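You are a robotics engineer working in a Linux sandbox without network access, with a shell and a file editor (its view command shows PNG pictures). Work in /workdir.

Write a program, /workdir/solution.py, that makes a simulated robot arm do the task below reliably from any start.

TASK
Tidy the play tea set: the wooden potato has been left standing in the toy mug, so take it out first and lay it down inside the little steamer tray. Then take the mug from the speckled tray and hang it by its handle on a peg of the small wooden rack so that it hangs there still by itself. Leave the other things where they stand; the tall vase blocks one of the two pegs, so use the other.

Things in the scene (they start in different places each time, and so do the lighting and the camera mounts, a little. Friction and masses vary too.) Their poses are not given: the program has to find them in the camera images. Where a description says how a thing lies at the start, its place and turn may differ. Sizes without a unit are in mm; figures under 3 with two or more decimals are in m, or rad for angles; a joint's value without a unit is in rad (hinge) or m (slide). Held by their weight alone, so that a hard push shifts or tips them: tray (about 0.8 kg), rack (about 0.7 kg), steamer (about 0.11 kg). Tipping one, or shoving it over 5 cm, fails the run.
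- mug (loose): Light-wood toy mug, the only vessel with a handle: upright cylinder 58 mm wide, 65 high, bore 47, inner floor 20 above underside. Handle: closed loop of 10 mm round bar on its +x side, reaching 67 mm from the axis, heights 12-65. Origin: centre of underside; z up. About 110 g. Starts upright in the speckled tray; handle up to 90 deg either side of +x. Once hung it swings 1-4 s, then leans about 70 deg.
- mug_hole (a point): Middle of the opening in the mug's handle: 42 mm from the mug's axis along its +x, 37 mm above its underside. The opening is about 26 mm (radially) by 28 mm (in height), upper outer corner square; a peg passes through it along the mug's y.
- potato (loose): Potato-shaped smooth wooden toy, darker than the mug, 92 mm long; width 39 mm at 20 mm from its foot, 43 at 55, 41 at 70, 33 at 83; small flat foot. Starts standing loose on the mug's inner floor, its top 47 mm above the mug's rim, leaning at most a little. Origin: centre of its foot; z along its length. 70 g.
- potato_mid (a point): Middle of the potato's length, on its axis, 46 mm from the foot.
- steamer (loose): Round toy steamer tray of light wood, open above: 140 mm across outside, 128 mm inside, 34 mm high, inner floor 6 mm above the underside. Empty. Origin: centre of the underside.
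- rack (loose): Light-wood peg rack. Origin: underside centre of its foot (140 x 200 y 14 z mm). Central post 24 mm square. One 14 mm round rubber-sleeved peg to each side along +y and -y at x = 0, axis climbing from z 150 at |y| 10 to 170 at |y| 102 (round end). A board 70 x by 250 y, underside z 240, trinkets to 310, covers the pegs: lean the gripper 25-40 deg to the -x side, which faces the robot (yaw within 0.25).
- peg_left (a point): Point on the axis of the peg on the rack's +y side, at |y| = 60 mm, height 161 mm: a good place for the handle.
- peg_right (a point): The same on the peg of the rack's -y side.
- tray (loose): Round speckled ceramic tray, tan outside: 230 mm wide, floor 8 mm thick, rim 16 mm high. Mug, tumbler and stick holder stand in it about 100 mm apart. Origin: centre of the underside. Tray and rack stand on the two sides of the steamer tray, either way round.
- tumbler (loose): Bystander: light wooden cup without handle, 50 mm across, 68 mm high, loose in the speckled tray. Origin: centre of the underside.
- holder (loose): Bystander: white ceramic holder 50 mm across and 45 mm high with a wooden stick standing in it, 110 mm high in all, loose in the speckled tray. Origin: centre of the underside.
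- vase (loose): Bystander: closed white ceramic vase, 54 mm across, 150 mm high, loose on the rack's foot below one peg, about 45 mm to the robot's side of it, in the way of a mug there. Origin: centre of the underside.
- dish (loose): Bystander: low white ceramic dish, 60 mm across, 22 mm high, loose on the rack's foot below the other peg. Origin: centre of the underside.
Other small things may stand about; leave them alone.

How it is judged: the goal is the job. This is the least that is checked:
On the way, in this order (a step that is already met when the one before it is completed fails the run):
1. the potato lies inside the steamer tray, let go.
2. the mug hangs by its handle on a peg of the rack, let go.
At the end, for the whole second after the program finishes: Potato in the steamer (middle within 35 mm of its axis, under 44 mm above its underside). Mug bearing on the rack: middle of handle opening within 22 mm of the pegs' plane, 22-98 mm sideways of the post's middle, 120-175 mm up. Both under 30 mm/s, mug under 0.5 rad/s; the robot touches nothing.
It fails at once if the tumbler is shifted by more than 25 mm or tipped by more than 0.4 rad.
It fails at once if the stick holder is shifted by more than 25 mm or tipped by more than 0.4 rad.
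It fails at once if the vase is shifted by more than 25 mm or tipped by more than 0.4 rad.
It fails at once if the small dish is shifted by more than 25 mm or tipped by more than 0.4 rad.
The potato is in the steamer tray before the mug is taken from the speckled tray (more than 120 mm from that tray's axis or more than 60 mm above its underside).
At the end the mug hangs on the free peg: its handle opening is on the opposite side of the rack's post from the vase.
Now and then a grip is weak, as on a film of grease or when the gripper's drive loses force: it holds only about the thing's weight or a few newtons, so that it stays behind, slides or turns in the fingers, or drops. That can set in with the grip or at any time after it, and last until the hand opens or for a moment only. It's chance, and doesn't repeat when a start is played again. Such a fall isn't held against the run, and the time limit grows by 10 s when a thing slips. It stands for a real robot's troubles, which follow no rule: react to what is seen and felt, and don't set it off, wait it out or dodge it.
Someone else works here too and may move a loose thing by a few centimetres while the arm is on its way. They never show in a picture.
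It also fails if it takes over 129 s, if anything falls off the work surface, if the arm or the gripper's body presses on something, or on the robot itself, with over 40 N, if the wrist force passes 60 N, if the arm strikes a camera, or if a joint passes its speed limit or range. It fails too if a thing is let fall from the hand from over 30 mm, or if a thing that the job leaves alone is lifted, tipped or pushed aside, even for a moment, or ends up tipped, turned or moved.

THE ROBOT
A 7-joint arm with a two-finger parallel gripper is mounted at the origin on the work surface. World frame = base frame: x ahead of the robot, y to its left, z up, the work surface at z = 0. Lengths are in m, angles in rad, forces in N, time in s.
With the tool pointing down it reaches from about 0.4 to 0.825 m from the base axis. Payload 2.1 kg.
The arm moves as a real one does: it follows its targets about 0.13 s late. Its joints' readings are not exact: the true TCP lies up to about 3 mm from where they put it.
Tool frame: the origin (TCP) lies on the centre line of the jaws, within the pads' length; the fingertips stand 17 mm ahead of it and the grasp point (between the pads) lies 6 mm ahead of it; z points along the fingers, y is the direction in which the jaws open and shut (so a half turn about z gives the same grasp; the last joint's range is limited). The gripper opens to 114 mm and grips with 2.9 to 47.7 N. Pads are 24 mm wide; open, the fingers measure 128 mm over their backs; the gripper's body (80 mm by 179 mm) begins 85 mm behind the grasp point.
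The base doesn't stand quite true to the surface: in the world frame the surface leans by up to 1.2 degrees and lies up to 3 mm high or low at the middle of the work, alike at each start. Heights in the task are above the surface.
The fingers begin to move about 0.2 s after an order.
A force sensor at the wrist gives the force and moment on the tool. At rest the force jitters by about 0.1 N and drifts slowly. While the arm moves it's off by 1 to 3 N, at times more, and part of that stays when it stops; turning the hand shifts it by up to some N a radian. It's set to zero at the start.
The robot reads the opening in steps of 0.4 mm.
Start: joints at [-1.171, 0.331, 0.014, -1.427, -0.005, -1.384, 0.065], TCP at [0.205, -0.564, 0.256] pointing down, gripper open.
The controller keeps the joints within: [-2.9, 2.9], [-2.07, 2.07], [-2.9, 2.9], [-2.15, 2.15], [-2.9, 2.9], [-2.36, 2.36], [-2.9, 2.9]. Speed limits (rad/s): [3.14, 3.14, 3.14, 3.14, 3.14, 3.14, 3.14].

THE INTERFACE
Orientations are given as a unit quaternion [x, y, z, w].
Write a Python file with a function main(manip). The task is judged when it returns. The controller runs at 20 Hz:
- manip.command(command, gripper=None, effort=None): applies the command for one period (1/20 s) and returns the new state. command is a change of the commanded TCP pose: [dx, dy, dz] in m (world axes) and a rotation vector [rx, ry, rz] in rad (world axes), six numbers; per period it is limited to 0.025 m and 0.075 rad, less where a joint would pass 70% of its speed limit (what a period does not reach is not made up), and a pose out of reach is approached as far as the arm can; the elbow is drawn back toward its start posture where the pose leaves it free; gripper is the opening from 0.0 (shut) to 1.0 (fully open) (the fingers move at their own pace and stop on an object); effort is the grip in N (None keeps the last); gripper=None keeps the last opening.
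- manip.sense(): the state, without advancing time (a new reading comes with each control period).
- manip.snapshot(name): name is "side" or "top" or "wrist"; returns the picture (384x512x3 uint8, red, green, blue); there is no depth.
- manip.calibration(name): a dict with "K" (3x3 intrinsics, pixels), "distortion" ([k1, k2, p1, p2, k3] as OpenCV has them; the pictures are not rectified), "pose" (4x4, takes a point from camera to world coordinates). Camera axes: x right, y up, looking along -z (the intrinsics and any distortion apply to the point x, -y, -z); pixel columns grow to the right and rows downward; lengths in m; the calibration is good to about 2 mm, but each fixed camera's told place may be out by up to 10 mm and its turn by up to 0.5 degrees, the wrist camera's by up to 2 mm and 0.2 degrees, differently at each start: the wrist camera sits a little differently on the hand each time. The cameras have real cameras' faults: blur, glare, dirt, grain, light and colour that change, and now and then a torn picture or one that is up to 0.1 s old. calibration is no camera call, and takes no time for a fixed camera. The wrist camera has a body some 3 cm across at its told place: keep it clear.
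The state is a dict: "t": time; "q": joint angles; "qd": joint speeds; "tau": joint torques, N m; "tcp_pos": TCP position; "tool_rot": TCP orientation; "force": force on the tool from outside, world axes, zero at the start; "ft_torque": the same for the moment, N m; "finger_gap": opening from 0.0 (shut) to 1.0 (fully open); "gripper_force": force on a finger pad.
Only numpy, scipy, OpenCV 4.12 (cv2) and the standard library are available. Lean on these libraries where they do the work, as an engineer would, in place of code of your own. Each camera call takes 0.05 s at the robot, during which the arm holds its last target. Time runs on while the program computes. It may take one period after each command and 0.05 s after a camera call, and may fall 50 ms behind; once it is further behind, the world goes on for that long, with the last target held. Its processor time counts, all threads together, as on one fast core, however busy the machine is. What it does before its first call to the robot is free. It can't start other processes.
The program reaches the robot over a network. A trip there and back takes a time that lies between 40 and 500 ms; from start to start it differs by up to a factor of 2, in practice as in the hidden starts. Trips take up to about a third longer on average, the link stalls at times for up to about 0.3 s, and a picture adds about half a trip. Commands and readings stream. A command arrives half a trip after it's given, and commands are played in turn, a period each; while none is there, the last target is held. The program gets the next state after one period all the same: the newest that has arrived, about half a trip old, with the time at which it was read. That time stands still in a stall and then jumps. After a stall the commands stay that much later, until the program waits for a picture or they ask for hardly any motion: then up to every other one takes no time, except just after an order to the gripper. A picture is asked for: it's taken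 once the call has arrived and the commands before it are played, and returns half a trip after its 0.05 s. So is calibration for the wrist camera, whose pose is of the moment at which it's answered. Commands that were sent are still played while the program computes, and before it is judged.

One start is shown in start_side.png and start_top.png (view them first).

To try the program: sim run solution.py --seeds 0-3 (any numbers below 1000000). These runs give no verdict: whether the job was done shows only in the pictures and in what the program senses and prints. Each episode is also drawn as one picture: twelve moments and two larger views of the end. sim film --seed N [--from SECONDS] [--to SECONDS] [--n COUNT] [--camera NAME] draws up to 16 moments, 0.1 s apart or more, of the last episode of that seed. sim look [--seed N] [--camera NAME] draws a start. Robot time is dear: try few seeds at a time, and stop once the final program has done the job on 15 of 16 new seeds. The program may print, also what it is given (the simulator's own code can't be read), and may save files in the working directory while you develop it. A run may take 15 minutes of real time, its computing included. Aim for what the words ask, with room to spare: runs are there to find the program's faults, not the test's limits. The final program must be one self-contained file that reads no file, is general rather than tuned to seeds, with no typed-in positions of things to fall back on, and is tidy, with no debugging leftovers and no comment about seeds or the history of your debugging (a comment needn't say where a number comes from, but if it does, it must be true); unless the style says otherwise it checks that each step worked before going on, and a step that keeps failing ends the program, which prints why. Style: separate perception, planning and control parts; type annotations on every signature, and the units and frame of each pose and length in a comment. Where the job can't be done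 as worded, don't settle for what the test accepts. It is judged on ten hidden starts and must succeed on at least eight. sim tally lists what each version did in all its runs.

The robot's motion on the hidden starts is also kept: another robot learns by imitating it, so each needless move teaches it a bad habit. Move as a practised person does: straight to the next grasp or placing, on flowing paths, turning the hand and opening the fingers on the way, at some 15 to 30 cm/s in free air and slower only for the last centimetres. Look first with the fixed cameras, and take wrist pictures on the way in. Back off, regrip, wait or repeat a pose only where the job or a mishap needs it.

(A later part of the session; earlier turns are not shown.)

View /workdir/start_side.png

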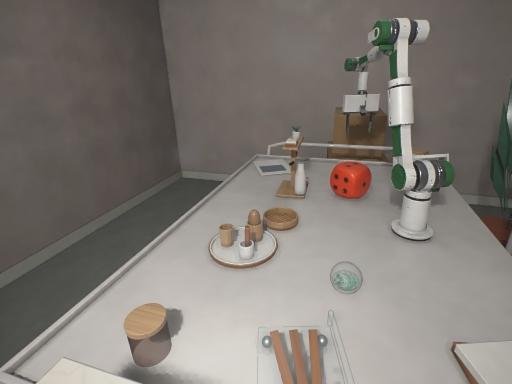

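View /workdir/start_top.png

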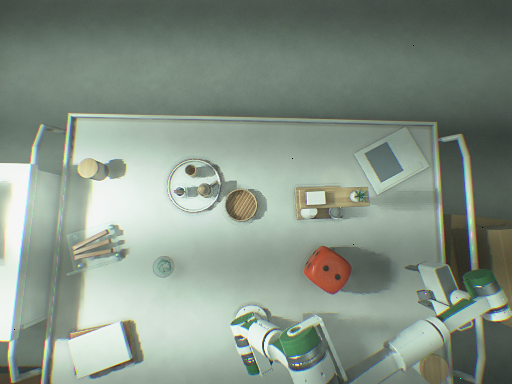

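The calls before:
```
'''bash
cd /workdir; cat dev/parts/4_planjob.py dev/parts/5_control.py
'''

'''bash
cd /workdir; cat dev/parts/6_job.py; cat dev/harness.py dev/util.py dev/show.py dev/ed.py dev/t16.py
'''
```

```text


POTATO_OPENING, MUG_OPENING = 0.072, 0.082  # m between the pads on the way in
LAY_OPENING = 0.056                         # m: enough to free the potato inside the steamer's rim
POTATO_GRIP_POINT = np.array([0.0, 0.0, 0.070])  # potato frame: on the part above the mug's rim
MUG_GRIP_POINT = np.array([-0.005, 0.0, 0.049])  # mug frame: keeps the hand off the rack's board
STAND_OFF = 0.085                      # m back along the fingers, where the wrist picture is taken
LAY_GAP, LAY_STAND_OFF = 0.002, 0.075  # m: left under the potato; height of the picture before
PEG_ENTRY, PEG_SEAT = 0.133, 0.062     # m from the post: the handle before the peg's tip, and hung
TIGHT = 0.005                          # m: clearance wanted from what is being worked on


def degrees(*angles: float) -> Array:
    return np.radians(angles)


def yaws_round(point: Array, reach: float = 2.0) -> Array:
    """Hand yaws (rad) to either side of the direction from the robot's base to a world point."""
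    return np.arctan2(point[1], point[0]) + np.arange(-reach, reach + 0.01, 0.2)


def as_gripped(grasp: Array, thing: Array, round_thing: bool) -> Array:
    """Pose in the tool frame of a thing once the jaws have centred it and squared it up."""
    held = inverse(grasp) @ thing
    axis = unit(held[:3, 2] * [1, 0, 1])
    across = np.cross(-Y, axis) if round_thing else unit(held[:3, 0] - (held[:3, 0] @ axis) * axis)
    held[:3, :3] = np.column_stack([across, np.cross(axis, across), axis])
    held[1, 3] = 0.0
    return held


def lay_pose(scene: Scene, held: Array, lean: float) -> tuple[Array, float]:
    """Hand pose, at zero yaw, that has the held potato just above the steamer's floor, and its tilt (rad) then."""
    hand = attitude(0.0, lean)
    axis = (hand @ held)[:3, 2]
    tilt = float(np.arcsin(min(abs(axis[2]), 1.0)))
    # A potato that is let go tilted topples about its low end, so that end is set off centre.
    toward_low_end = -np.sign(axis[2]) * unit(axis * [1, 1, 0])
    middle = scene.steamer[:3, 3] + toward_low_end * 0.034 * (1 - np.cos(tilt))
    middle += 0.006 * hand[:3, 2] * [1, 1, 0]  # and leaning fingers get more room at the rim
    hand = putting(hand, apply(held, POTATO_MID), middle)
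    lowest = apply(hand @ held, POTATO.skin[:, 0, :3])[:, 2].min()
    return raised(hand, scene.steamer[2, 3] + STEAMER_FLOOR + LAY_GAP - lowest), tilt


def plan_lay(scene: Scene, start: Array, held: Array) -> Array:
    """The hand pose that lays the held potato in the steamer, as flat as the arm allows."""
    room = Room([(STEAMER, scene.steamer), *padded(scene.things("steamer", "potato"), 0.018)], LAY_OPENING)
    about = shift(*scene.steamer[:3, 3])
    yaws = np.r_[yaws_round(scene.steamer[:3, 3], 1.4), row_of(start)[3]]
    turns = np.array([about @ turn(yaw * Z) @ inverse(about) for yaw in yaws])
    levels, tilts = zip(*(lay_pose(scene, held, lean) for lean in np.radians(np.arange(-50, 41, 5))))
    lays = np.vstack([turns @ level for level in levels])
    steps = rows_of(lays) - row_of(start) + [0, 0, LAY_STAND_OFF, 0, 0, 0]
    costs = 8 * np.maximum(np.repeat(tilts, len(yaws)), 0.07) + row_time(steps) + 0.1 * np.abs(steps[:, 3:]).sum(1)

    def candidates() -> Iterable[tuple[Array, float]]:
        for k in np.argsort(costs)[:200]:
            # A hand that is already turned right keeps its turn even if there is less room.
            bonus = 0.002 if np.abs(steps[k, 3:]).max() < 0.02 else 0.0
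            yield lays[k], room.gap(between(lays[k], raised(lays[k], LAY_STAND_OFF), 3)) + bonus

    return first_clear(candidates(), TIGHT, -0.008, "no room to lay the potato in the steamer")


def plan_potato_grasp(scene: Scene, start: Array) -> Array:
    """A grasp on the potato. A standing one is taken at 45 deg, so that a quarter turn lays it flat."""
    axis = scene.potato[:3, 2]
    if abs(axis[2]) > 0.7:
        point = apply(scene.potato, POTATO_MID + np.sign(axis[2]) * (POTATO_GRIP_POINT - POTATO_MID))
        yaws = np.r_[yaws_round(point), row_of(start)[3]]
        grasps = [putting(attitude(yaw, np.pi / 4), GRASP_POINT - 0.002 * Z, point) for yaw in yaws]
    else:
        point, along = apply(scene.potato, POTATO_MID + 0.004 * Z), np.arctan2(axis[1], axis[0])
        grasps = [putting(attitude(wrap(along + half + skew), lean), GRASP_POINT, point)
                  for half in (0, np.pi) for skew in (0, -0.25, 0.25) for lean in degrees(0, -20, 20)]
    near = [(MUG, scene.mug), (STEAMER, scene.steamer), (TRAY, scene.tray)]
    room = Room([*near, *padded(scene.things("mug", "potato", "steamer", "tray"), 0.012)], POTATO_OPENING)
    onward = float(np.arctan2(scene.steamer[1, 3], scene.steamer[0, 3]))

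    def turn_to(grasp: Array) -> float:
        return float(np.linalg.norm((row_of(grasp) - row_of(start))[3:]))

    def effort(grasp: Array) -> float:
        return (travel_time(start, raised(grasp, 0, STAND_OFF)) + 0.4 * abs(row_of(grasp)[3] - onward)
                - (turn_to(grasp) < 0.02))

    def candidates() -> Iterable[tuple[Array, float]]:
        for grasp in sorted(grasps, key=effort):
            way = [*between(grasp, raised(grasp, 0, STAND_OFF), 4), raised(grasp, 0.07)]
            yield grasp, room.gap(way) + (0.006 if turn_to(grasp) < 0.02 else 0.0)

    return first_clear(candidates(), TIGHT, -0.008, "no room to grasp the potato")


def plan_mug_grasp(scene: Scene) -> tuple[Array, float]:
    """A grasp from above across the mug's body, camera over the handle, and the opening (m) for it."""
    point = apply(scene.mug, MUG_GRIP_POINT)
    things = padded(scene.things("mug"), 0.004)

    def candidates() -> Iterable[tuple[tuple[Array, float], float]]:
        for lean, opening in itertools.product(degrees(0, 10, -10, 20, -20), (MUG_OPENING, 0.072)):
            grasp = putting(attitude(heading(scene.mug), lean), GRASP_POINT, point)
            yield (grasp, opening), Room(things, opening).gap(between(grasp, raised(grasp, 0, STAND_OFF), 4))

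    return first_clear(candidates(), TIGHT, -0.003, "no room to grasp the mug")


@dataclass
class Hanging:
    """Hand poses that thread the handle on the free peg."""
    entry: Array    # the handle's opening just off the peg's tip
    through: Array  # the opening centred on the peg, at its seat
    seated: Array   # lowered until the handle all but rests on the peg
    away: Array     # drawn back, with the fingers clear of the hanging mug


def plan_hanging(scene: Scene, held: Array) -> Hanging:
    """Thread the held mug on the free peg. The more the hand leans, the less the mug will swing."""
    side, hole = scene.free_side, apply(held, MUG_HOLE)
    things = [(PEGS, scene.rack), *padded(scene.things("pegs", "mug"), 0.004)]
    loaded, opened = Room(things, MUG_WIDTH, (MUG, held)), Room(things, MUG_OPENING)
    peg = apply(scene.rack, np.array([peg_point(side, r) for r in np.linspace(0.03, 0.10, 36)]))
    # Rolling the hand toward the post, or away from it, eases the arm's reach near its base.
    leans, rolls, extra = np.array(np.meshgrid(degrees(40, 36, 32, 28, 25, 22), degrees(8, 0, 15, 22, 28, -7, -14),
                                               degrees(0, 8))).reshape(3, -1)

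    def threaded(reach: float, roll: Array) -> Array:
        hands = poses_of(np.column_stack([np.zeros((len(roll), 3)), heading(scene.rack) + 0 * roll,
                                          side * roll, -leans]))
        hands[:, :3, 3] = apply(scene.rack, peg_point(side, reach)) - hands[:, :3, :3] @ hole
        return hands

    entries, throughs = threaded(PEG_ENTRY, rolls + extra), threaded(PEG_SEAT, rolls)
    spare = np.minimum(reach_margin(entries), reach_margin(throughs))
    costs = -leans + 3 * (rolls + extra / 2 - 0.14) ** 2 + 0.3 * extra + 2 * np.maximum(0.08 - spare, 0)
    order = [k for k in np.argsort(costs) if spare[k] > 0.005]

    def candidates() -> Iterable[tuple[Hanging, float]]:
        for entry, through in zip(entries[order], throughs[order]):
            seated = through
            for _ in range(7):
                lower = raised(seated, -0.001)
                if MUG.distance(apply(inverse(lower @ held), peg)).min() > PEG_RADIUS + 0.004:
                    seated = lower
            away = raised(seated, 0.005, 0.075)
            gap = min(loaded.gap(between(entry, through, 4)), opened.gap(between(seated, away, 4)))
            yield Hanging(entry, through, seated, away), gap

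    return first_clear(candidates(), 0.003, -0.002, "the free peg is out of the arm's reach")


def plan_rack_view(scene: Scene, held: Array, entry: Array, camera: Camera) -> Array:
    """A hand pose near `entry` from which the wrist camera (posed in the tool frame) sees the free
    peg, clear of the rack by more than the rack's pose may be out."""
    side = scene.free_side
    steps = np.array(np.meshgrid(  # from the entry: rack x, y, z (m); yaw, roll, less lean (rad)
        -np.arange(0.04, 0.15, 0.02), side * np.array([0, 0.03, 0.06]), np.arange(0, 0.13, 0.03),
        degrees(0, -15, 15, -30, 30), degrees(0, -12, 12), degrees(-6, 0, 6, 12))).reshape(6, -1).T
    steps = steps[np.argsort(np.linalg.norm(steps * [1, 1, 1, 0.2, 0.2, 0.2], axis=1))]
    hands = poses_of(row_of(entry) + np.hstack([steps[:, :3] @ scene.rack[:3, :3].T, steps[:, 3:]]))
    peg = apply(scene.rack, np.array([peg_point(side, reach) for reach in (0.065, 0.11)]))
    off_centre = np.abs(camera.project((peg - hands[:, None, :3, 3]) @ hands[:, :3, :3]) - camera.matrix[:2, 2])
    hands = hands[np.all(off_centre < camera.matrix[:2, 2] - 25, axis=(1, 2))]
    hands = hands[reach_margin(hands) > 0.02]
    sight_lines = np.linspace(peg[None], (hands @ camera.pose)[:, None, :3, 3], 24, axis=2)[:, :, 4:]
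    hands = hands[RACK_BULK.distance(apply(inverse(scene.rack), sight_lines), 0.01).min(axis=(1, 2)) > 0.005]
    room = Room(scene.things("mug"), MUG_WIDTH, (MUG, held))

    def candidates() -> Iterable[tuple[Array, float]]:
        for hand in hands[:100]:
            if in_sight(peg, (hand @ camera.pose)[:3, 3], [(MUG, hand @ held)]).all():
                yield hand, room.gap([hand])

    return first_clear(candidates(), 0.028, 0.018, "no pose in reach shows the free peg")


def plan_lookout(scene: Scene, point: Array, opening: float) -> Array:
    """A hand pose from which the wrist camera looks down on the table round a world point."""
    room = Room(scene.things(), opening)
    yaw = float(np.arctan2(point[1], point[0]))
    radius = np.clip(np.hypot(point[0], point[1]), 0.48, 0.75)
    hands = (turn(yaw * Z) @ shift(radius - back, 0, height) @ attitude(0, lean)
             for height in (0.24, 0.30, 0.38) for back in (0.04, 0.10, 0.16) for lean in degrees(12, 0))
    return first_clear(((hand, room.gap([hand])) for hand in hands), 0.035, 0.02, "no room to look round")


# ======================================================================================
# Control: streaming poses to the arm, working the fingers, taking pictures
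# ======================================================================================

State = dict[str, Any]
Guard = Callable[[State], bool]  # true when a move has to stop


def measured_pose(state: State) -> Array:
    """The hand's pose as the joints tell it."""
    return shift(*state["tcp_pos"]) @ turn(Rotation.from_quat(state["tool_rot"]).as_rotvec())


class Robot:
    """The arm, its gripper and the cameras."""

    def __init__(self, manip: Any) -> None:
        self.manip = manip
        self.calibration = {name: manip.calibration(name) for name in ("top", "side")}
        self.first_picture = self.look_from("top")
        asked = manip.sense()["t"]
        self.calibration["wrist"] = manip.calibration("wrist")
        self.state: State = manip.sense()
        self.trip = float(np.clip(self.state["t"] - asked, 0.05, 0.3))  # s, there and back
        self.hand = forward(START_JOINTS)[0]  # the commanded pose
        self.ordered_from = self.opening
        self.mount = inverse(measured_pose(self.state)) @ self.calibration["wrist"]["pose"]  # tool frame

    @property
    def opening(self) -> float:
        """Distance between the pads (m)."""
        return float(self.state["finger_gap"]) * FULL_OPENING

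    def step(self, hand: Array, opening: float | None = None, effort: float | None = None) -> None:
        """Command a hand pose for one period, and maybe an opening (m) and a grip (N)."""
        self.state = self.manip.command(twist(self.hand, hand),
                                        None if opening is None else opening / FULL_OPENING, effort)
        self.hand = hand

    def hold(self, seconds: float) -> None:
        for _ in range(round(seconds / PERIOD)):
            self.step(self.hand)

    def move(self, legs: Sequence[Leg], opening: float | None = None, guard: Guard | None = None,
             delay: float = 0.0) -> bool:
        """Follow the legs, ordering an `opening` (m) after `delay` (s). False if the guard stopped it."""
        for tick, hand in enumerate(paced(self.state["q"], self.hand, trajectory(self.hand, legs))):
            previous = self.hand
            self.step(hand, opening if tick == round(delay / PERIOD) else None)
            if guard is not None and guard(self.state):
                stride = row_of(hand) - row_of(previous)
                for easing in poses_of(row_of(hand) + np.outer([0.6, 0.9], stride)):
                    self.step(easing)
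                return False
        return True

    def order_fingers(self, opening: float, effort: float | None = None) -> None:
        self.ordered_from = self.opening
        self.step(self.hand, opening, effort)

    def await_fingers(self) -> float:
        """Wait until the fingers have moved as ordered and stand still; returns their opening (m)."""
        readings = {}
        for _ in range(40):
            self.step(self.hand)
            readings[self.state["t"]] = self.opening
            recent = list(readings.values())[-2:]
            if abs(self.opening - self.ordered_from) > 0.002 and len(recent) == 2 and np.ptp(recent) < 0.0005:
                break
        return self.opening

    def drops(self, width: float) -> Guard:
        """A guard that trips when the fingers close on less than the thing's `width` (m)."""
        return lambda state: state["finger_gap"] * FULL_OPENING < 0.7 * width

    def feels(self, limit: float) -> Guard:
        """A guard that trips when the force on the hand changes by `limit` (N) for some readings."""
        base, readings = self.state["force"].copy(), {}

        def guard(state: State) -> bool:
            readings[state["t"]] = state["force"] - base
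            recent = list(readings.values())[-5:]
            return len(recent) == 5 and bool(np.linalg.norm(np.median(recent, axis=0)) > limit)

        return guard

    def camera(self, name: str, pose: Array) -> Camera:
        return Camera(self.calibration[name]["K"], self.calibration[name]["distortion"], pose)

    def look_from(self, name: str) -> View:
        """A picture from a fixed camera."""
        return View(self.manip.snapshot(name), self.camera(name, self.calibration[name]["pose"]), False)

    def settle(self, seconds: float) -> None:
        """Let about this long pass at the arm between its last command and the next call.

        Each command also nudges the elbow, which makes the hand sway, so the waiting is done
        with a call that commands nothing and is answered after a trip there and back.
        """
        for _ in range(int(np.ceil(seconds / self.trip))):
            self.manip.calibration("wrist")

    def look(self, settle: float = 0.25) -> View:
        """A picture from the wrist camera, after `settle` (s) for the hand to come to rest."""
        if settle:
            self.settle(settle)
        picture = self.manip.snapshot("wrist")
        self.state = self.manip.sense()
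        seen_from = measured_pose(self.state)
        # The controller drops what it can't reach in a period, so carry on from where the arm is.
        if settle and np.linalg.norm((seen_from - self.hand)[:3, 3]) > 0.006:
            self.hand = seen_from
        return View(picture, self.camera("wrist", seen_from @ self.mount), True)

    def seen_from(self, view: View) -> Array:
        """The hand's pose when a wrist picture was taken."""
        return view.camera.pose @ inverse(self.mount)
```

```text


# ======================================================================================
# The job
# ======================================================================================

POTATO_GRIP, MUG_GRIP = 20.0, 25.0  # N
TRIES = 4                           # of a step, before the program gives up


class Job:
    """The steps of the job. Each one checks its result and raises Mishap if it went wrong."""

    def __init__(self, robot: Robot) -> None:
        self.robot = robot
        self.scene = self.first_look()
        self.corrected = False             # whether the wrist camera has checked the top camera
        self.lost_at: Array | None = None  # world point near which the thing in work went missing

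    def run(self) -> None:
        for step, purpose in ((self.stow_potato, "lay the potato in the steamer"),
                              (self.hang_mug, "hang the mug")):
            for tries in itertools.count(1):
                try:
                    step()
                    break
                except Mishap as mishap:
                    print(f"Try {tries} to {purpose}: {mishap}.")
                    if tries == TRIES:
                        raise JobFailed(f"could not {purpose} in {TRIES} tries") from mishap
        print("The potato lies in the steamer and the mug hangs still on the free peg.")

    def first_look(self) -> Scene:
        scene, score = survey(self.robot.first_picture)
        for _ in range(2):
            if score < 0.3:
                scene, score = max((scene, score), survey(self.robot.look_from("top")), key=lambda s: s[1])
        if score < 0.18:
            raise JobFailed("the top camera does not show tray, steamer, rack and mug")
        evidence = vase_evidence(self.robot.first_picture, scene.rack, 0)
        if abs(evidence) < 0.2:
            evidence += side_vase_evidence(self.robot.look_from("side"), scene)
        scene.free_side = 1 if evidence > 0 else -1
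        return scene

    # ---- shared by both things ----

    def hand_in(self, view: View) -> list[Placed]:
        """The fingers, as they hide part of a wrist picture."""
        return [(fingers(self.robot.opening), self.robot.seen_from(view))]

    def see(self, find: Callable[[View], Sighting], settle: float = 0.25) -> tuple[Sighting, View]:
        """Find a thing in a wrist picture; in a second one if the first is poor."""
        view = self.robot.look(settle)
        seen = find(view), view
        if seen[0].score < FAINT + 0.05:
            view = self.robot.look(0.0)
            seen = max(seen, (find(view), view), key=lambda pair: pair[0].score)
        return seen

    def check_neighbours(self, view: View) -> None:
        """Take the places of the tumbler and the holder from a wrist picture that shows them well."""
        for name, shape in (("tumbler", TUMBLER), ("holder", HOLDER)):
            seen = find_round(view, shape, getattr(self.scene, name), 0.018, self.hand_in(view))
            if seen.score > 0.4:
                setattr(self.scene, name, seen.pose)

    def travel(self, end: Array, opening: float) -> None:
        """Take the empty hand to a pose, setting the fingers on the way."""
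        robot = self.robot
        things = padded(self.scene.things(), 0.0 if self.corrected else 0.012)
        room = Room(things, max(opening, robot.opening))
        if room.gap([robot.hand]) < 0.015 and robot.hand[2, 3] < 0.1:  # still among the things
            robot.move(room.lift_and_route(robot.hand, 0.045, end), opening, delay=0.35)
        elif travel_time(robot.hand, end) > 0.02:
            robot.move(room.route(robot.hand, end), opening)

    def take(self, grasp: Array, opening: float, grip: float) -> None:
        """From the stand-off, bring the fingers round a thing and order them shut."""
        aside = np.linalg.norm((inverse(grasp) @ self.robot.hand)[:2, 3])
        lined_up = [(raised(grasp, 0, 0.065), BRISK)] if aside > 0.015 else []
        self.robot.move([*lined_up, (raised(grasp, 0, 0.03), BRISK), (grasp, SLOW)], opening)
        self.robot.order_fingers(0.0, grip)

    def check_grip(self, width: float, opening: float) -> None:
        """The fingers have to stop on a thing of this `width` (m); else they open and draw back."""
        robot = self.robot
        gap = robot.await_fingers()
        if not width - 0.008 < gap < width + 0.004:
            robot.order_fingers(opening)
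            robot.await_fingers()
            robot.move([(raised(robot.hand, 0, STAND_OFF), BRISK)])
            raise Mishap(f"the fingers stopped at {gap * 1000:.0f} mm")

    def carry(self, legs: Sequence[Leg], width: float, name: str) -> None:
        """Move a held thing of this `width` (m), and stop if it leaves the fingers."""
        start = self.robot.hand[:3, 3]
        if not self.robot.move(legs, guard=self.robot.drops(width)):
            place = self.robot.state["tcp_pos"]
            if np.linalg.norm((place - start)[:2]) > 0.005:
                self.lost_at = place
            raise Mishap(f"the {name} slipped out of the fingers")

    def check_held(self, width: float, name: str) -> None:
        if self.robot.drops(width)(self.robot.state):
            self.lost_at = self.robot.state["tcp_pos"]
            raise Mishap(f"the {name} slipped out of the fingers")

    def look_for(self, find: Callable[[View, Array, float, list[Placed]], Sighting], name: str) -> Array:
        """Find a lost thing: from above where it went missing, else anywhere in the top picture."""
        place, self.lost_at = self.lost_at, None
        self.travel(plan_lookout(self.scene, place, POTATO_OPENING), POTATO_OPENING)
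        view = self.robot.look()
        seen = find(view, place, 0.25, self.hand_in(view))
        if seen.score < SURE:
            far = find(self.robot.look_from("top"), standing(*WORK_CENTRE)[:3, 3], WORK_REACH[1], [])
            seen = best_of([seen, far])
        if seen.score < (SURE + FAINT) / 2:
            self.lost_at = place
            raise Mishap(f"the {name} is nowhere to be seen")
        return seen.pose

    # ---- the potato ----

    def find_potato(self, view: View, centre: Array, radius: float, others: list[Placed]) -> Sighting:
        """Find the potato in the mug, or else within `radius` (m) of a world point."""
        scene = self.scene
        mug = find_mug(view, scene, FULL_MUG_BODY, scene.mug[:3, 3], min(radius, 0.15), others)
        inside = find_potato_in_mug(view, mug.pose, others) if mug.score > FAINT else best_of([])
        inside.score = min(inside.score, mug.score + 0.05)
        if inside.score < SURE:
            loose = find_loose_potato(view, scene, centre, radius, others)
            if loose.score > inside.score:
                return loose
        if inside.score > FAINT:
            scene.move_mug(mug.pose)
        return inside

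    def approach_potato(self) -> Array:
        """Go to the stand-off before the potato and find it from there; returns the grasp."""
        robot, scene = self.robot, self.scene

        def find(view: View) -> Sighting:
            others = self.hand_in(view)
            if not self.corrected:
                tray = find_round(view, TRAY, scene.tray, 0.03, others)
                if tray.score > FAINT:
                    scene.correct(tray.pose)
                    self.corrected = True
            if scene.potato_in_mug():
                return self.find_potato(view, scene.mug[:3, 3], 0.06, others)
            return find_loose_potato(view, scene, apply(scene.potato, POTATO_MID), 0.06, others)

        for _ in range(TRIES):
            self.travel(raised(plan_potato_grasp(scene, robot.hand), 0, STAND_OFF), POTATO_OPENING)
            seen, view = self.see(find)
            if seen.score < FAINT:
                self.lost_at = apply(scene.potato, POTATO_MID)
                raise Mishap("the potato is not where it was")
            scene.potato = seen.pose
            self.check_neighbours(view)
            grasp = plan_potato_grasp(scene, robot.hand)
            if travel_time(robot.hand, raised(grasp, 0, STAND_OFF)) < 0.25:
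                return grasp
        raise Mishap("the potato does not stay put")

    def stow_potato(self) -> None:
        robot, scene = self.robot, self.scene
        if self.lost_at is not None:
            scene.potato = self.look_for(self.find_potato, "potato")
            if scene.potato_lies_in_steamer():
                return
        grasp = self.approach_potato()
        if scene.potato_lies_in_steamer():
            return
        self.take(grasp, POTATO_OPENING, POTATO_GRIP)
        held = as_gripped(grasp, scene.potato, True)
        lay = plan_lay(scene, raised(grasp, 0.07), held)
        room = Room(scene.things("potato"), POTATO_WIDTH, (POTATO, held))
        legs = room.lift_and_route(grasp, 0.065, raised(lay, LAY_STAND_OFF))
        self.check_grip(POTATO_WIDTH, POTATO_OPENING)
        self.carry(legs, POTATO_WIDTH, "potato")
        self.lay_down(held)

    def lay_down(self, held: Array) -> None:
        """From above the steamer, lay the potato in it and let go."""
        robot, scene = self.robot, self.scene
        for _ in range(TRIES):
            steamer, view = self.see(lambda view: find_round(
                view, STEAMER, scene.steamer, 0.06, [*self.hand_in(view), (POTATO, robot.seen_from(view) @ held)]))
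            self.check_held(POTATO_WIDTH, "potato")
            if steamer.score < FAINT:
                scene.steamer = survey_steamer(robot.look_from("top")).pose
            else:
                scene.steamer = steamer.pose
            in_hand = find_in_hand(view, POTATO, robot.seen_from(view), held, self.hand_in(view))
            if in_hand.score > FAINT:
                held = in_hand.pose
            lay = plan_lay(scene, robot.hand, held)
            above = raised(lay, LAY_STAND_OFF)
            if steamer.score >= FAINT and travel_time(robot.hand, above) < 0.25:
                break
            self.carry(Room(scene.things("potato"), POTATO_WIDTH, (POTATO, held)).route(robot.hand, above),
                       POTATO_WIDTH, "potato")
        else:
            raise JobFailed("the potato can't be lined up with the steamer")
        aside = np.linalg.norm((above - robot.hand)[:2, 3])
        lined_up = [(raised(lay, 0.05), BRISK)] if aside > 0.01 else []
        self.carry([*lined_up, (raised(lay, 0.02), BRISK), (lay, SLOW)], POTATO_WIDTH, "potato")
        robot.order_fingers(LAY_OPENING)
        robot.hold(0.45)
        scene.potato = lay @ held
        along = np.arctan2(scene.potato[1, 2], scene.potato[0, 2]) + np.array([-0.15, 0, 0.15])
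        view = robot.look(0.0)
        seen = find_loose_potato(view, scene, apply(scene.potato, POTATO_MID), 0.02, self.hand_in(view), along)
        if seen.score > FAINT:
            scene.potato = seen.pose
        if seen.score < FAINT or not scene.potato_lies_in_steamer():
            self.lost_at = scene.steamer[:3, 3]
            raise Mishap("the potato is not seen to lie in the steamer")

    # ---- the mug ----

    def approach_mug(self) -> tuple[Array, float]:
        """Go to the stand-off over the mug and find it from there; returns grasp and opening."""
        robot, scene = self.robot, self.scene
        for _ in range(TRIES):
            grasp, opening = plan_mug_grasp(scene)
            self.travel(raised(grasp, 0, STAND_OFF), opening)
            seen, view = self.see(lambda view: find_mug(view, scene, MUG_BODY, scene.mug[:3, 3], 0.06,
                                                        self.hand_in(view)))
            if seen.score < FAINT:
                self.lost_at = scene.mug[:3, 3]
                raise Mishap("the mug does not stand where it did")
            scene.mug = seen.pose
            self.check_neighbours(view)
            grasp, opening = plan_mug_grasp(scene)
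            if travel_time(robot.hand, raised(grasp, 0, STAND_OFF)) < 0.35:
                return grasp, opening
        raise Mishap("the mug does not stay put")

    def hang_mug(self) -> None:
        robot, scene = self.robot, self.scene
        if self.lost_at is not None:
            scene.mug = self.look_for(lambda view, *where: find_mug(view, scene, MUG_BODY, *where), "mug")
        grasp, opening = self.approach_mug()
        self.take(grasp, opening, MUG_GRIP)
        held = as_gripped(grasp, scene.mug, False)
        legs = Room(scene.things("mug"), MUG_WIDTH, (MUG, held)).lift_and_route(grasp, 0.035, self.rack_view(held))
        self.check_grip(MUG_WIDTH, opening)
        self.carry(legs, MUG_WIDTH, "mug")
        self.let_hang(self.thread(held))

    def rack_view(self, held: Array) -> Array:
        entry = plan_hanging(self.scene, held).entry
        return plan_rack_view(self.scene, held, entry, self.robot.camera("wrist", self.robot.mount))

    def see_mug_in_hand(self, view: View, held: Array) -> Array:
        self.check_held(MUG_WIDTH, "mug")
        seen = find_in_hand(view, MUG, self.robot.seen_from(view), held,
                            [*self.hand_in(view), (RACK, self.scene.rack)])
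        return seen.pose if seen.score > FAINT else held

    def thread(self, held: Array) -> Hanging:
        """From the pose that shows the free peg, slide the handle onto it."""
        robot, scene = self.robot, self.scene
        for _ in range(TRIES):
            view = robot.look(0.4)
            held = self.see_mug_in_hand(view, held)
            others = [*self.hand_in(view), (MUG, robot.seen_from(view) @ held)]
            rack = find_rack(view, scene, others)
            ready = rack.score > FAINT
            if ready:
                scene.rack = rack.pose
                if vase_evidence(view, scene.rack, 2, others) * scene.free_side < -0.1:
                    print("The vase blocks this peg after all; going to the other.")
                    scene.free_side, ready = -scene.free_side, False
            room = Room(scene.things("mug"), MUG_WIDTH, (MUG, held))
            if ready:
                hanging = plan_hanging(scene, held)
                arrived = robot.move([*room.route(robot.hand, hanging.entry, 0.015, BRISK),
                                            (hanging.through, SLOW), (hanging.seated, SLOW)], guard=robot.feels(3.5))
                view = robot.look(0.0 if arrived else 0.25)
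                if robot.drops(MUG_WIDTH)(robot.state):
                    return hanging  # it slipped from the fingers, maybe onto the peg
                held = self.see_mug_in_hand(view, held)
                if peg_through_handle(scene, robot.hand @ held):
                    return hanging
                print("The handle missed the peg; drawing back to look again.")
                robot.move([(hanging.entry, SLOW)])
            self.carry(room.route(robot.hand, self.rack_view(held), 0.02, BRISK), MUG_WIDTH, "mug")
        raise JobFailed("the handle can't be brought onto the peg")

    def let_hang(self, hanging: Hanging) -> None:
        """Let go, draw back, and watch until the mug hangs still."""
        robot, scene = self.robot, self.scene
        robot.order_fingers(MUG_OPENING)
        robot.hold(0.3)
        robot.move([(hanging.away, BRISK)])
        robot.settle(2.0)
        before = None
        for _ in range(8):
            view = robot.look(0.0)
            seen = find_hanging_mug(view, scene, self.hand_in(view))
            hangs = seen.score > FAINT and peg_through_handle(scene, seen.pose)
            if hangs and before is not None and image_shift(before, view, MUG, seen.pose) < 0.8:
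                return
            before = view
        self.lost_at = apply(scene.rack, np.array([-0.08, scene.free_side * 0.08, 0.0]))
        raise Mishap("the mug is not seen to hang still on the peg")


def main(manip: Any) -> None:
    try:
        Job(Robot(manip)).run()
    except JobFailed as failure:
        print(f"Stopped: {failure}.")

# ---- development harness ----
import pickle as _pk, time as _tm, os as _os, traceback as _tb
_main=main; _LOG=dict(states=[],pics=[],calls=[]); _M=[None]
class _Manip:
    def __init__(s,m): s.m=m
    def sense(s): return s.m.sense()
    def calibration(s,n):
        c=s.m.calibration(n); _LOG.setdefault('cal',{})[n]=c; return c
    def command(s,c,g=None,e=None):
        st=s.m.command(c,g,e); _LOG['states'].append((st,np.array(c),g)); return st
    def snapshot(s,n):
        im=s.m.snapshot(n); _LOG['pics'].append((n,im,s.m.sense())); return im
_depth=[0]
def _wrap(name):
    f=globals()[name]
    def g(*a,**k):
        t=_tm.process_time(); _depth[0]+=1
        try: r=f(*a,**k)
        finally: _depth[0]-=1
        dt=_tm.process_time()-t
        if _depth[0]==0:
            now=_LOG['states'][-1][0]['t'] if _LOG['states'] else 0
            if isinstance(r,Sighting):
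                sh=[n for n,v in globals().items() if isinstance(v,Shape) and any(v is x for x in a)]
                _LOG['calls'].append((name,sh,len(_LOG['pics'])-1,r.pose,r.score))
                if sh not in (['TUMBLER'],['HOLDER']): print(f'  {now:5.1f} {name[5:]}{"".join(sh)} #{len(_LOG["pics"])-1} s={r.score:.2f} p={np.round(r.pose[:3,3]*1000).astype(int)} h={heading(r.pose):.2f}'+(f' z={np.round(r.pose[:3,2],2)}' if abs(r.pose[2,2])<.995 else '')+(f' cpu={dt:.1f}' if dt>.25 else ''))
            elif name=='survey':
                _LOG['scene']=dict(vars(r[0]),clutter=[]); print('  survey',round(r[1],2),'side',r[0].free_side,*[f'{n}={np.round(getattr(r[0],n)[:2,3]*1000)}/{heading(getattr(r[0],n)):.2f}' for n in ('steamer','mug','rack')],f'cpu={dt:.2f}')
            elif isinstance(r,float): print(f'  {now:5.1f} {name} {r:.2f}')
            elif name=='plan_hanging': print('        hang',np.degrees(row_of(r.entry)[4:]).round(),f'cpu={dt:.2f}')
            elif name=='plan_lay': print('        lay',np.degrees(row_of(r)[3:]).round(),f'cpu={dt:.2f}')
            elif dt>0.15: print(f'  {now:5.1f} {name} cpu={dt:.2f}')
        return r
    globals()[name]=g
for _n in [n for n in list(globals()) if n.startswith(('find_','plan_')) and n!='find_clutter' or n in('survey','image_shift','vase_evidence','side_vase_evidence')]: _wrap(_n)
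_look=Robot.look
def _lk(self,settle=0.25):
    h=self.hand; v=_look(self,settle); e=measured_pose(self.state)-h
    if settle and np.abs(e[:3,3]).max()>.002: print('        off',(e[:3,3]*1000).round(1))
    return v
Robot.look=_lk
_aw=Robot.await_fingers
def _af(self):
    g=_aw(self); print('        grip',round(g*1000,1),round(self.state['gripper_force'],1),'off',((measured_pose(self.state)-self.hand)[:3,3]*1000).round(1)); return g
Robot.await_fingers=_af
def main(manip):
    np.set_printoptions(precision=4,suppress=True,linewidth=170)
    try: _main(_Manip(manip))
    except Exception: _tb.print_exc(file=__import__('sys').stdout)
    tag='%05d'%(int(abs(_LOG['cal']['top']['pose'][:3,3].sum())*1e7)%100000)
    print('log',tag); _pk.dump(_LOG,open(f'/workdir/dev/data/r_{tag}.pkl','wb'))
import sys,pickle,cv2,numpy as np,time
sys.path.insert(0,'/workdir/dev')
import sol as S
np.set_printoptions(precision=4,suppress=True,linewidth=170)
def cam(c,pose=None): return S.Camera(c['K'],c['distortion'],c['pose'] if pose is None else pose)
def draw(view,things,k=3,others=(),gain=True):
    im=view.picture[:,:,::-1]
    if gain: im=cv2.convertScaleAbs(im,alpha=max(1,170/np.median(im)))
    im=cv2.resize(im,None,fx=k,fy=k,interpolation=cv2.INTER_CUBIC)
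    for i,(sh,p) in enumerate(things):
        e=S.outline(sh,p,view.camera,list(others),300)
        for u,v in view.camera.project(S.apply(p,e[:,:3])):
            if abs(u)<2000 and abs(v)<2000: cv2.circle(im,(int((u+.5)*k),int((v+.5)*k)),1,[(255,0,0),(0,160,0),(0,0,255),(255,0,255)][i%4],-1)
    return im
def tile(ims,n,path='/workdir/dev/a.png'):
    ims=list(ims)
    while len(ims)%n: ims.append(ims[0]*0)
    cv2.imwrite(path,np.vstack([np.hstack(ims[i:i+n]) for i in range(0,len(ims),n)]))
from scipy.spatial.transform import Rotation as R
def tcp(s):
    T=np.eye(4); T[:3,:3]=R.from_quat(s['tool_rot']).as_matrix(); T[:3,3]=s['tcp_pos']; return T
_d=pickle.load(open('/workdir/dev/data/p0_0.pkl','rb')); HE=np.linalg.inv(tcp(_d['s']))@_d['wrist'][0]['pose']; WC=_d['wrist'][0]
def wview(im,s): return S.View(im,cam(WC,tcp(s)@HE),True)
from util import *
ims=[]
for tag in sys.argv[1:]:
    tag,_,sel=tag.partition(':'); sel=[int(x) for x in sel.split(',')] if sel else None
    L=pickle.load(open(f'/workdir/dev/data/r_{tag}.pkl','rb'))
    for i,(n,im,s) in enumerate(L['pics']):
        calls=[c for c in L['calls'] if c[2]==i]
        if (sel is None and not calls and i!=len(L['pics'])-1) or (sel and i not in sel): continue
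        v=wview(im,s) if n=='wrist' else S.View(im,cam(L['cal'][n]),False); th=[]
        for name,sh,_,p,sc in calls:
            shape=S.RACK if 'rack' in name else S.MUG if 'mug' in name and 'potato' not in name else S.POTATO if 'potato' in name else getattr(S,sh[0])
            th.append((shape,tcp(s)@p if name=='find_in_hand' else p))
        o=cv2.resize(draw(v,th,2.5),(640,480),interpolation=cv2.INTER_AREA) if 0 else draw(v,th,1.25)
        cv2.putText(o,f'{tag}:{i} t={s["t"]:.1f}',(5,20),0,.6,(0,0,255),2); ims.append(o)
tile(ims,3)
def sub(f,a,b):
    f='/workdir/dev/parts/'+f if '/' not in f else f
    s=open(f).read(); assert s.count(a)==1,(f,a,s.count(a)); open(f,'w').write(s.replace(a,b))
def cut(f,a,b,new):
    f='/workdir/dev/parts/'+f
    s=open(f).read(); i=s.index(a); j=len(s) if b is None else s.index(b,i); open(f,'w').write(s[:i]+new+s[j:])
H,P,SC,PL,PJ,C,J='0_head.py','1_percep.py','2_scene.py','3_plan.py','4_planjob.py','5_control.py','6_job.py'
from util import *
L=pickle.load(open(f'/workdir/dev/data/r_{sys.argv[1]}.pkl','rb')); ST=L['states']; last=0
for s,c,_ in ST:
    if float(sys.argv[2])<s['t']<float(sys.argv[3]) and s['t']>last+.09:
        last=s['t']; print(round(s['t'],2),S.row_of(tcp(s)).round(2),s['q'].round(2),S.joint_angles(tcp(s)[None])[0].round(2)[[0,1,3,4,5,6]],np.abs(s['qd']).max().round(2))
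```

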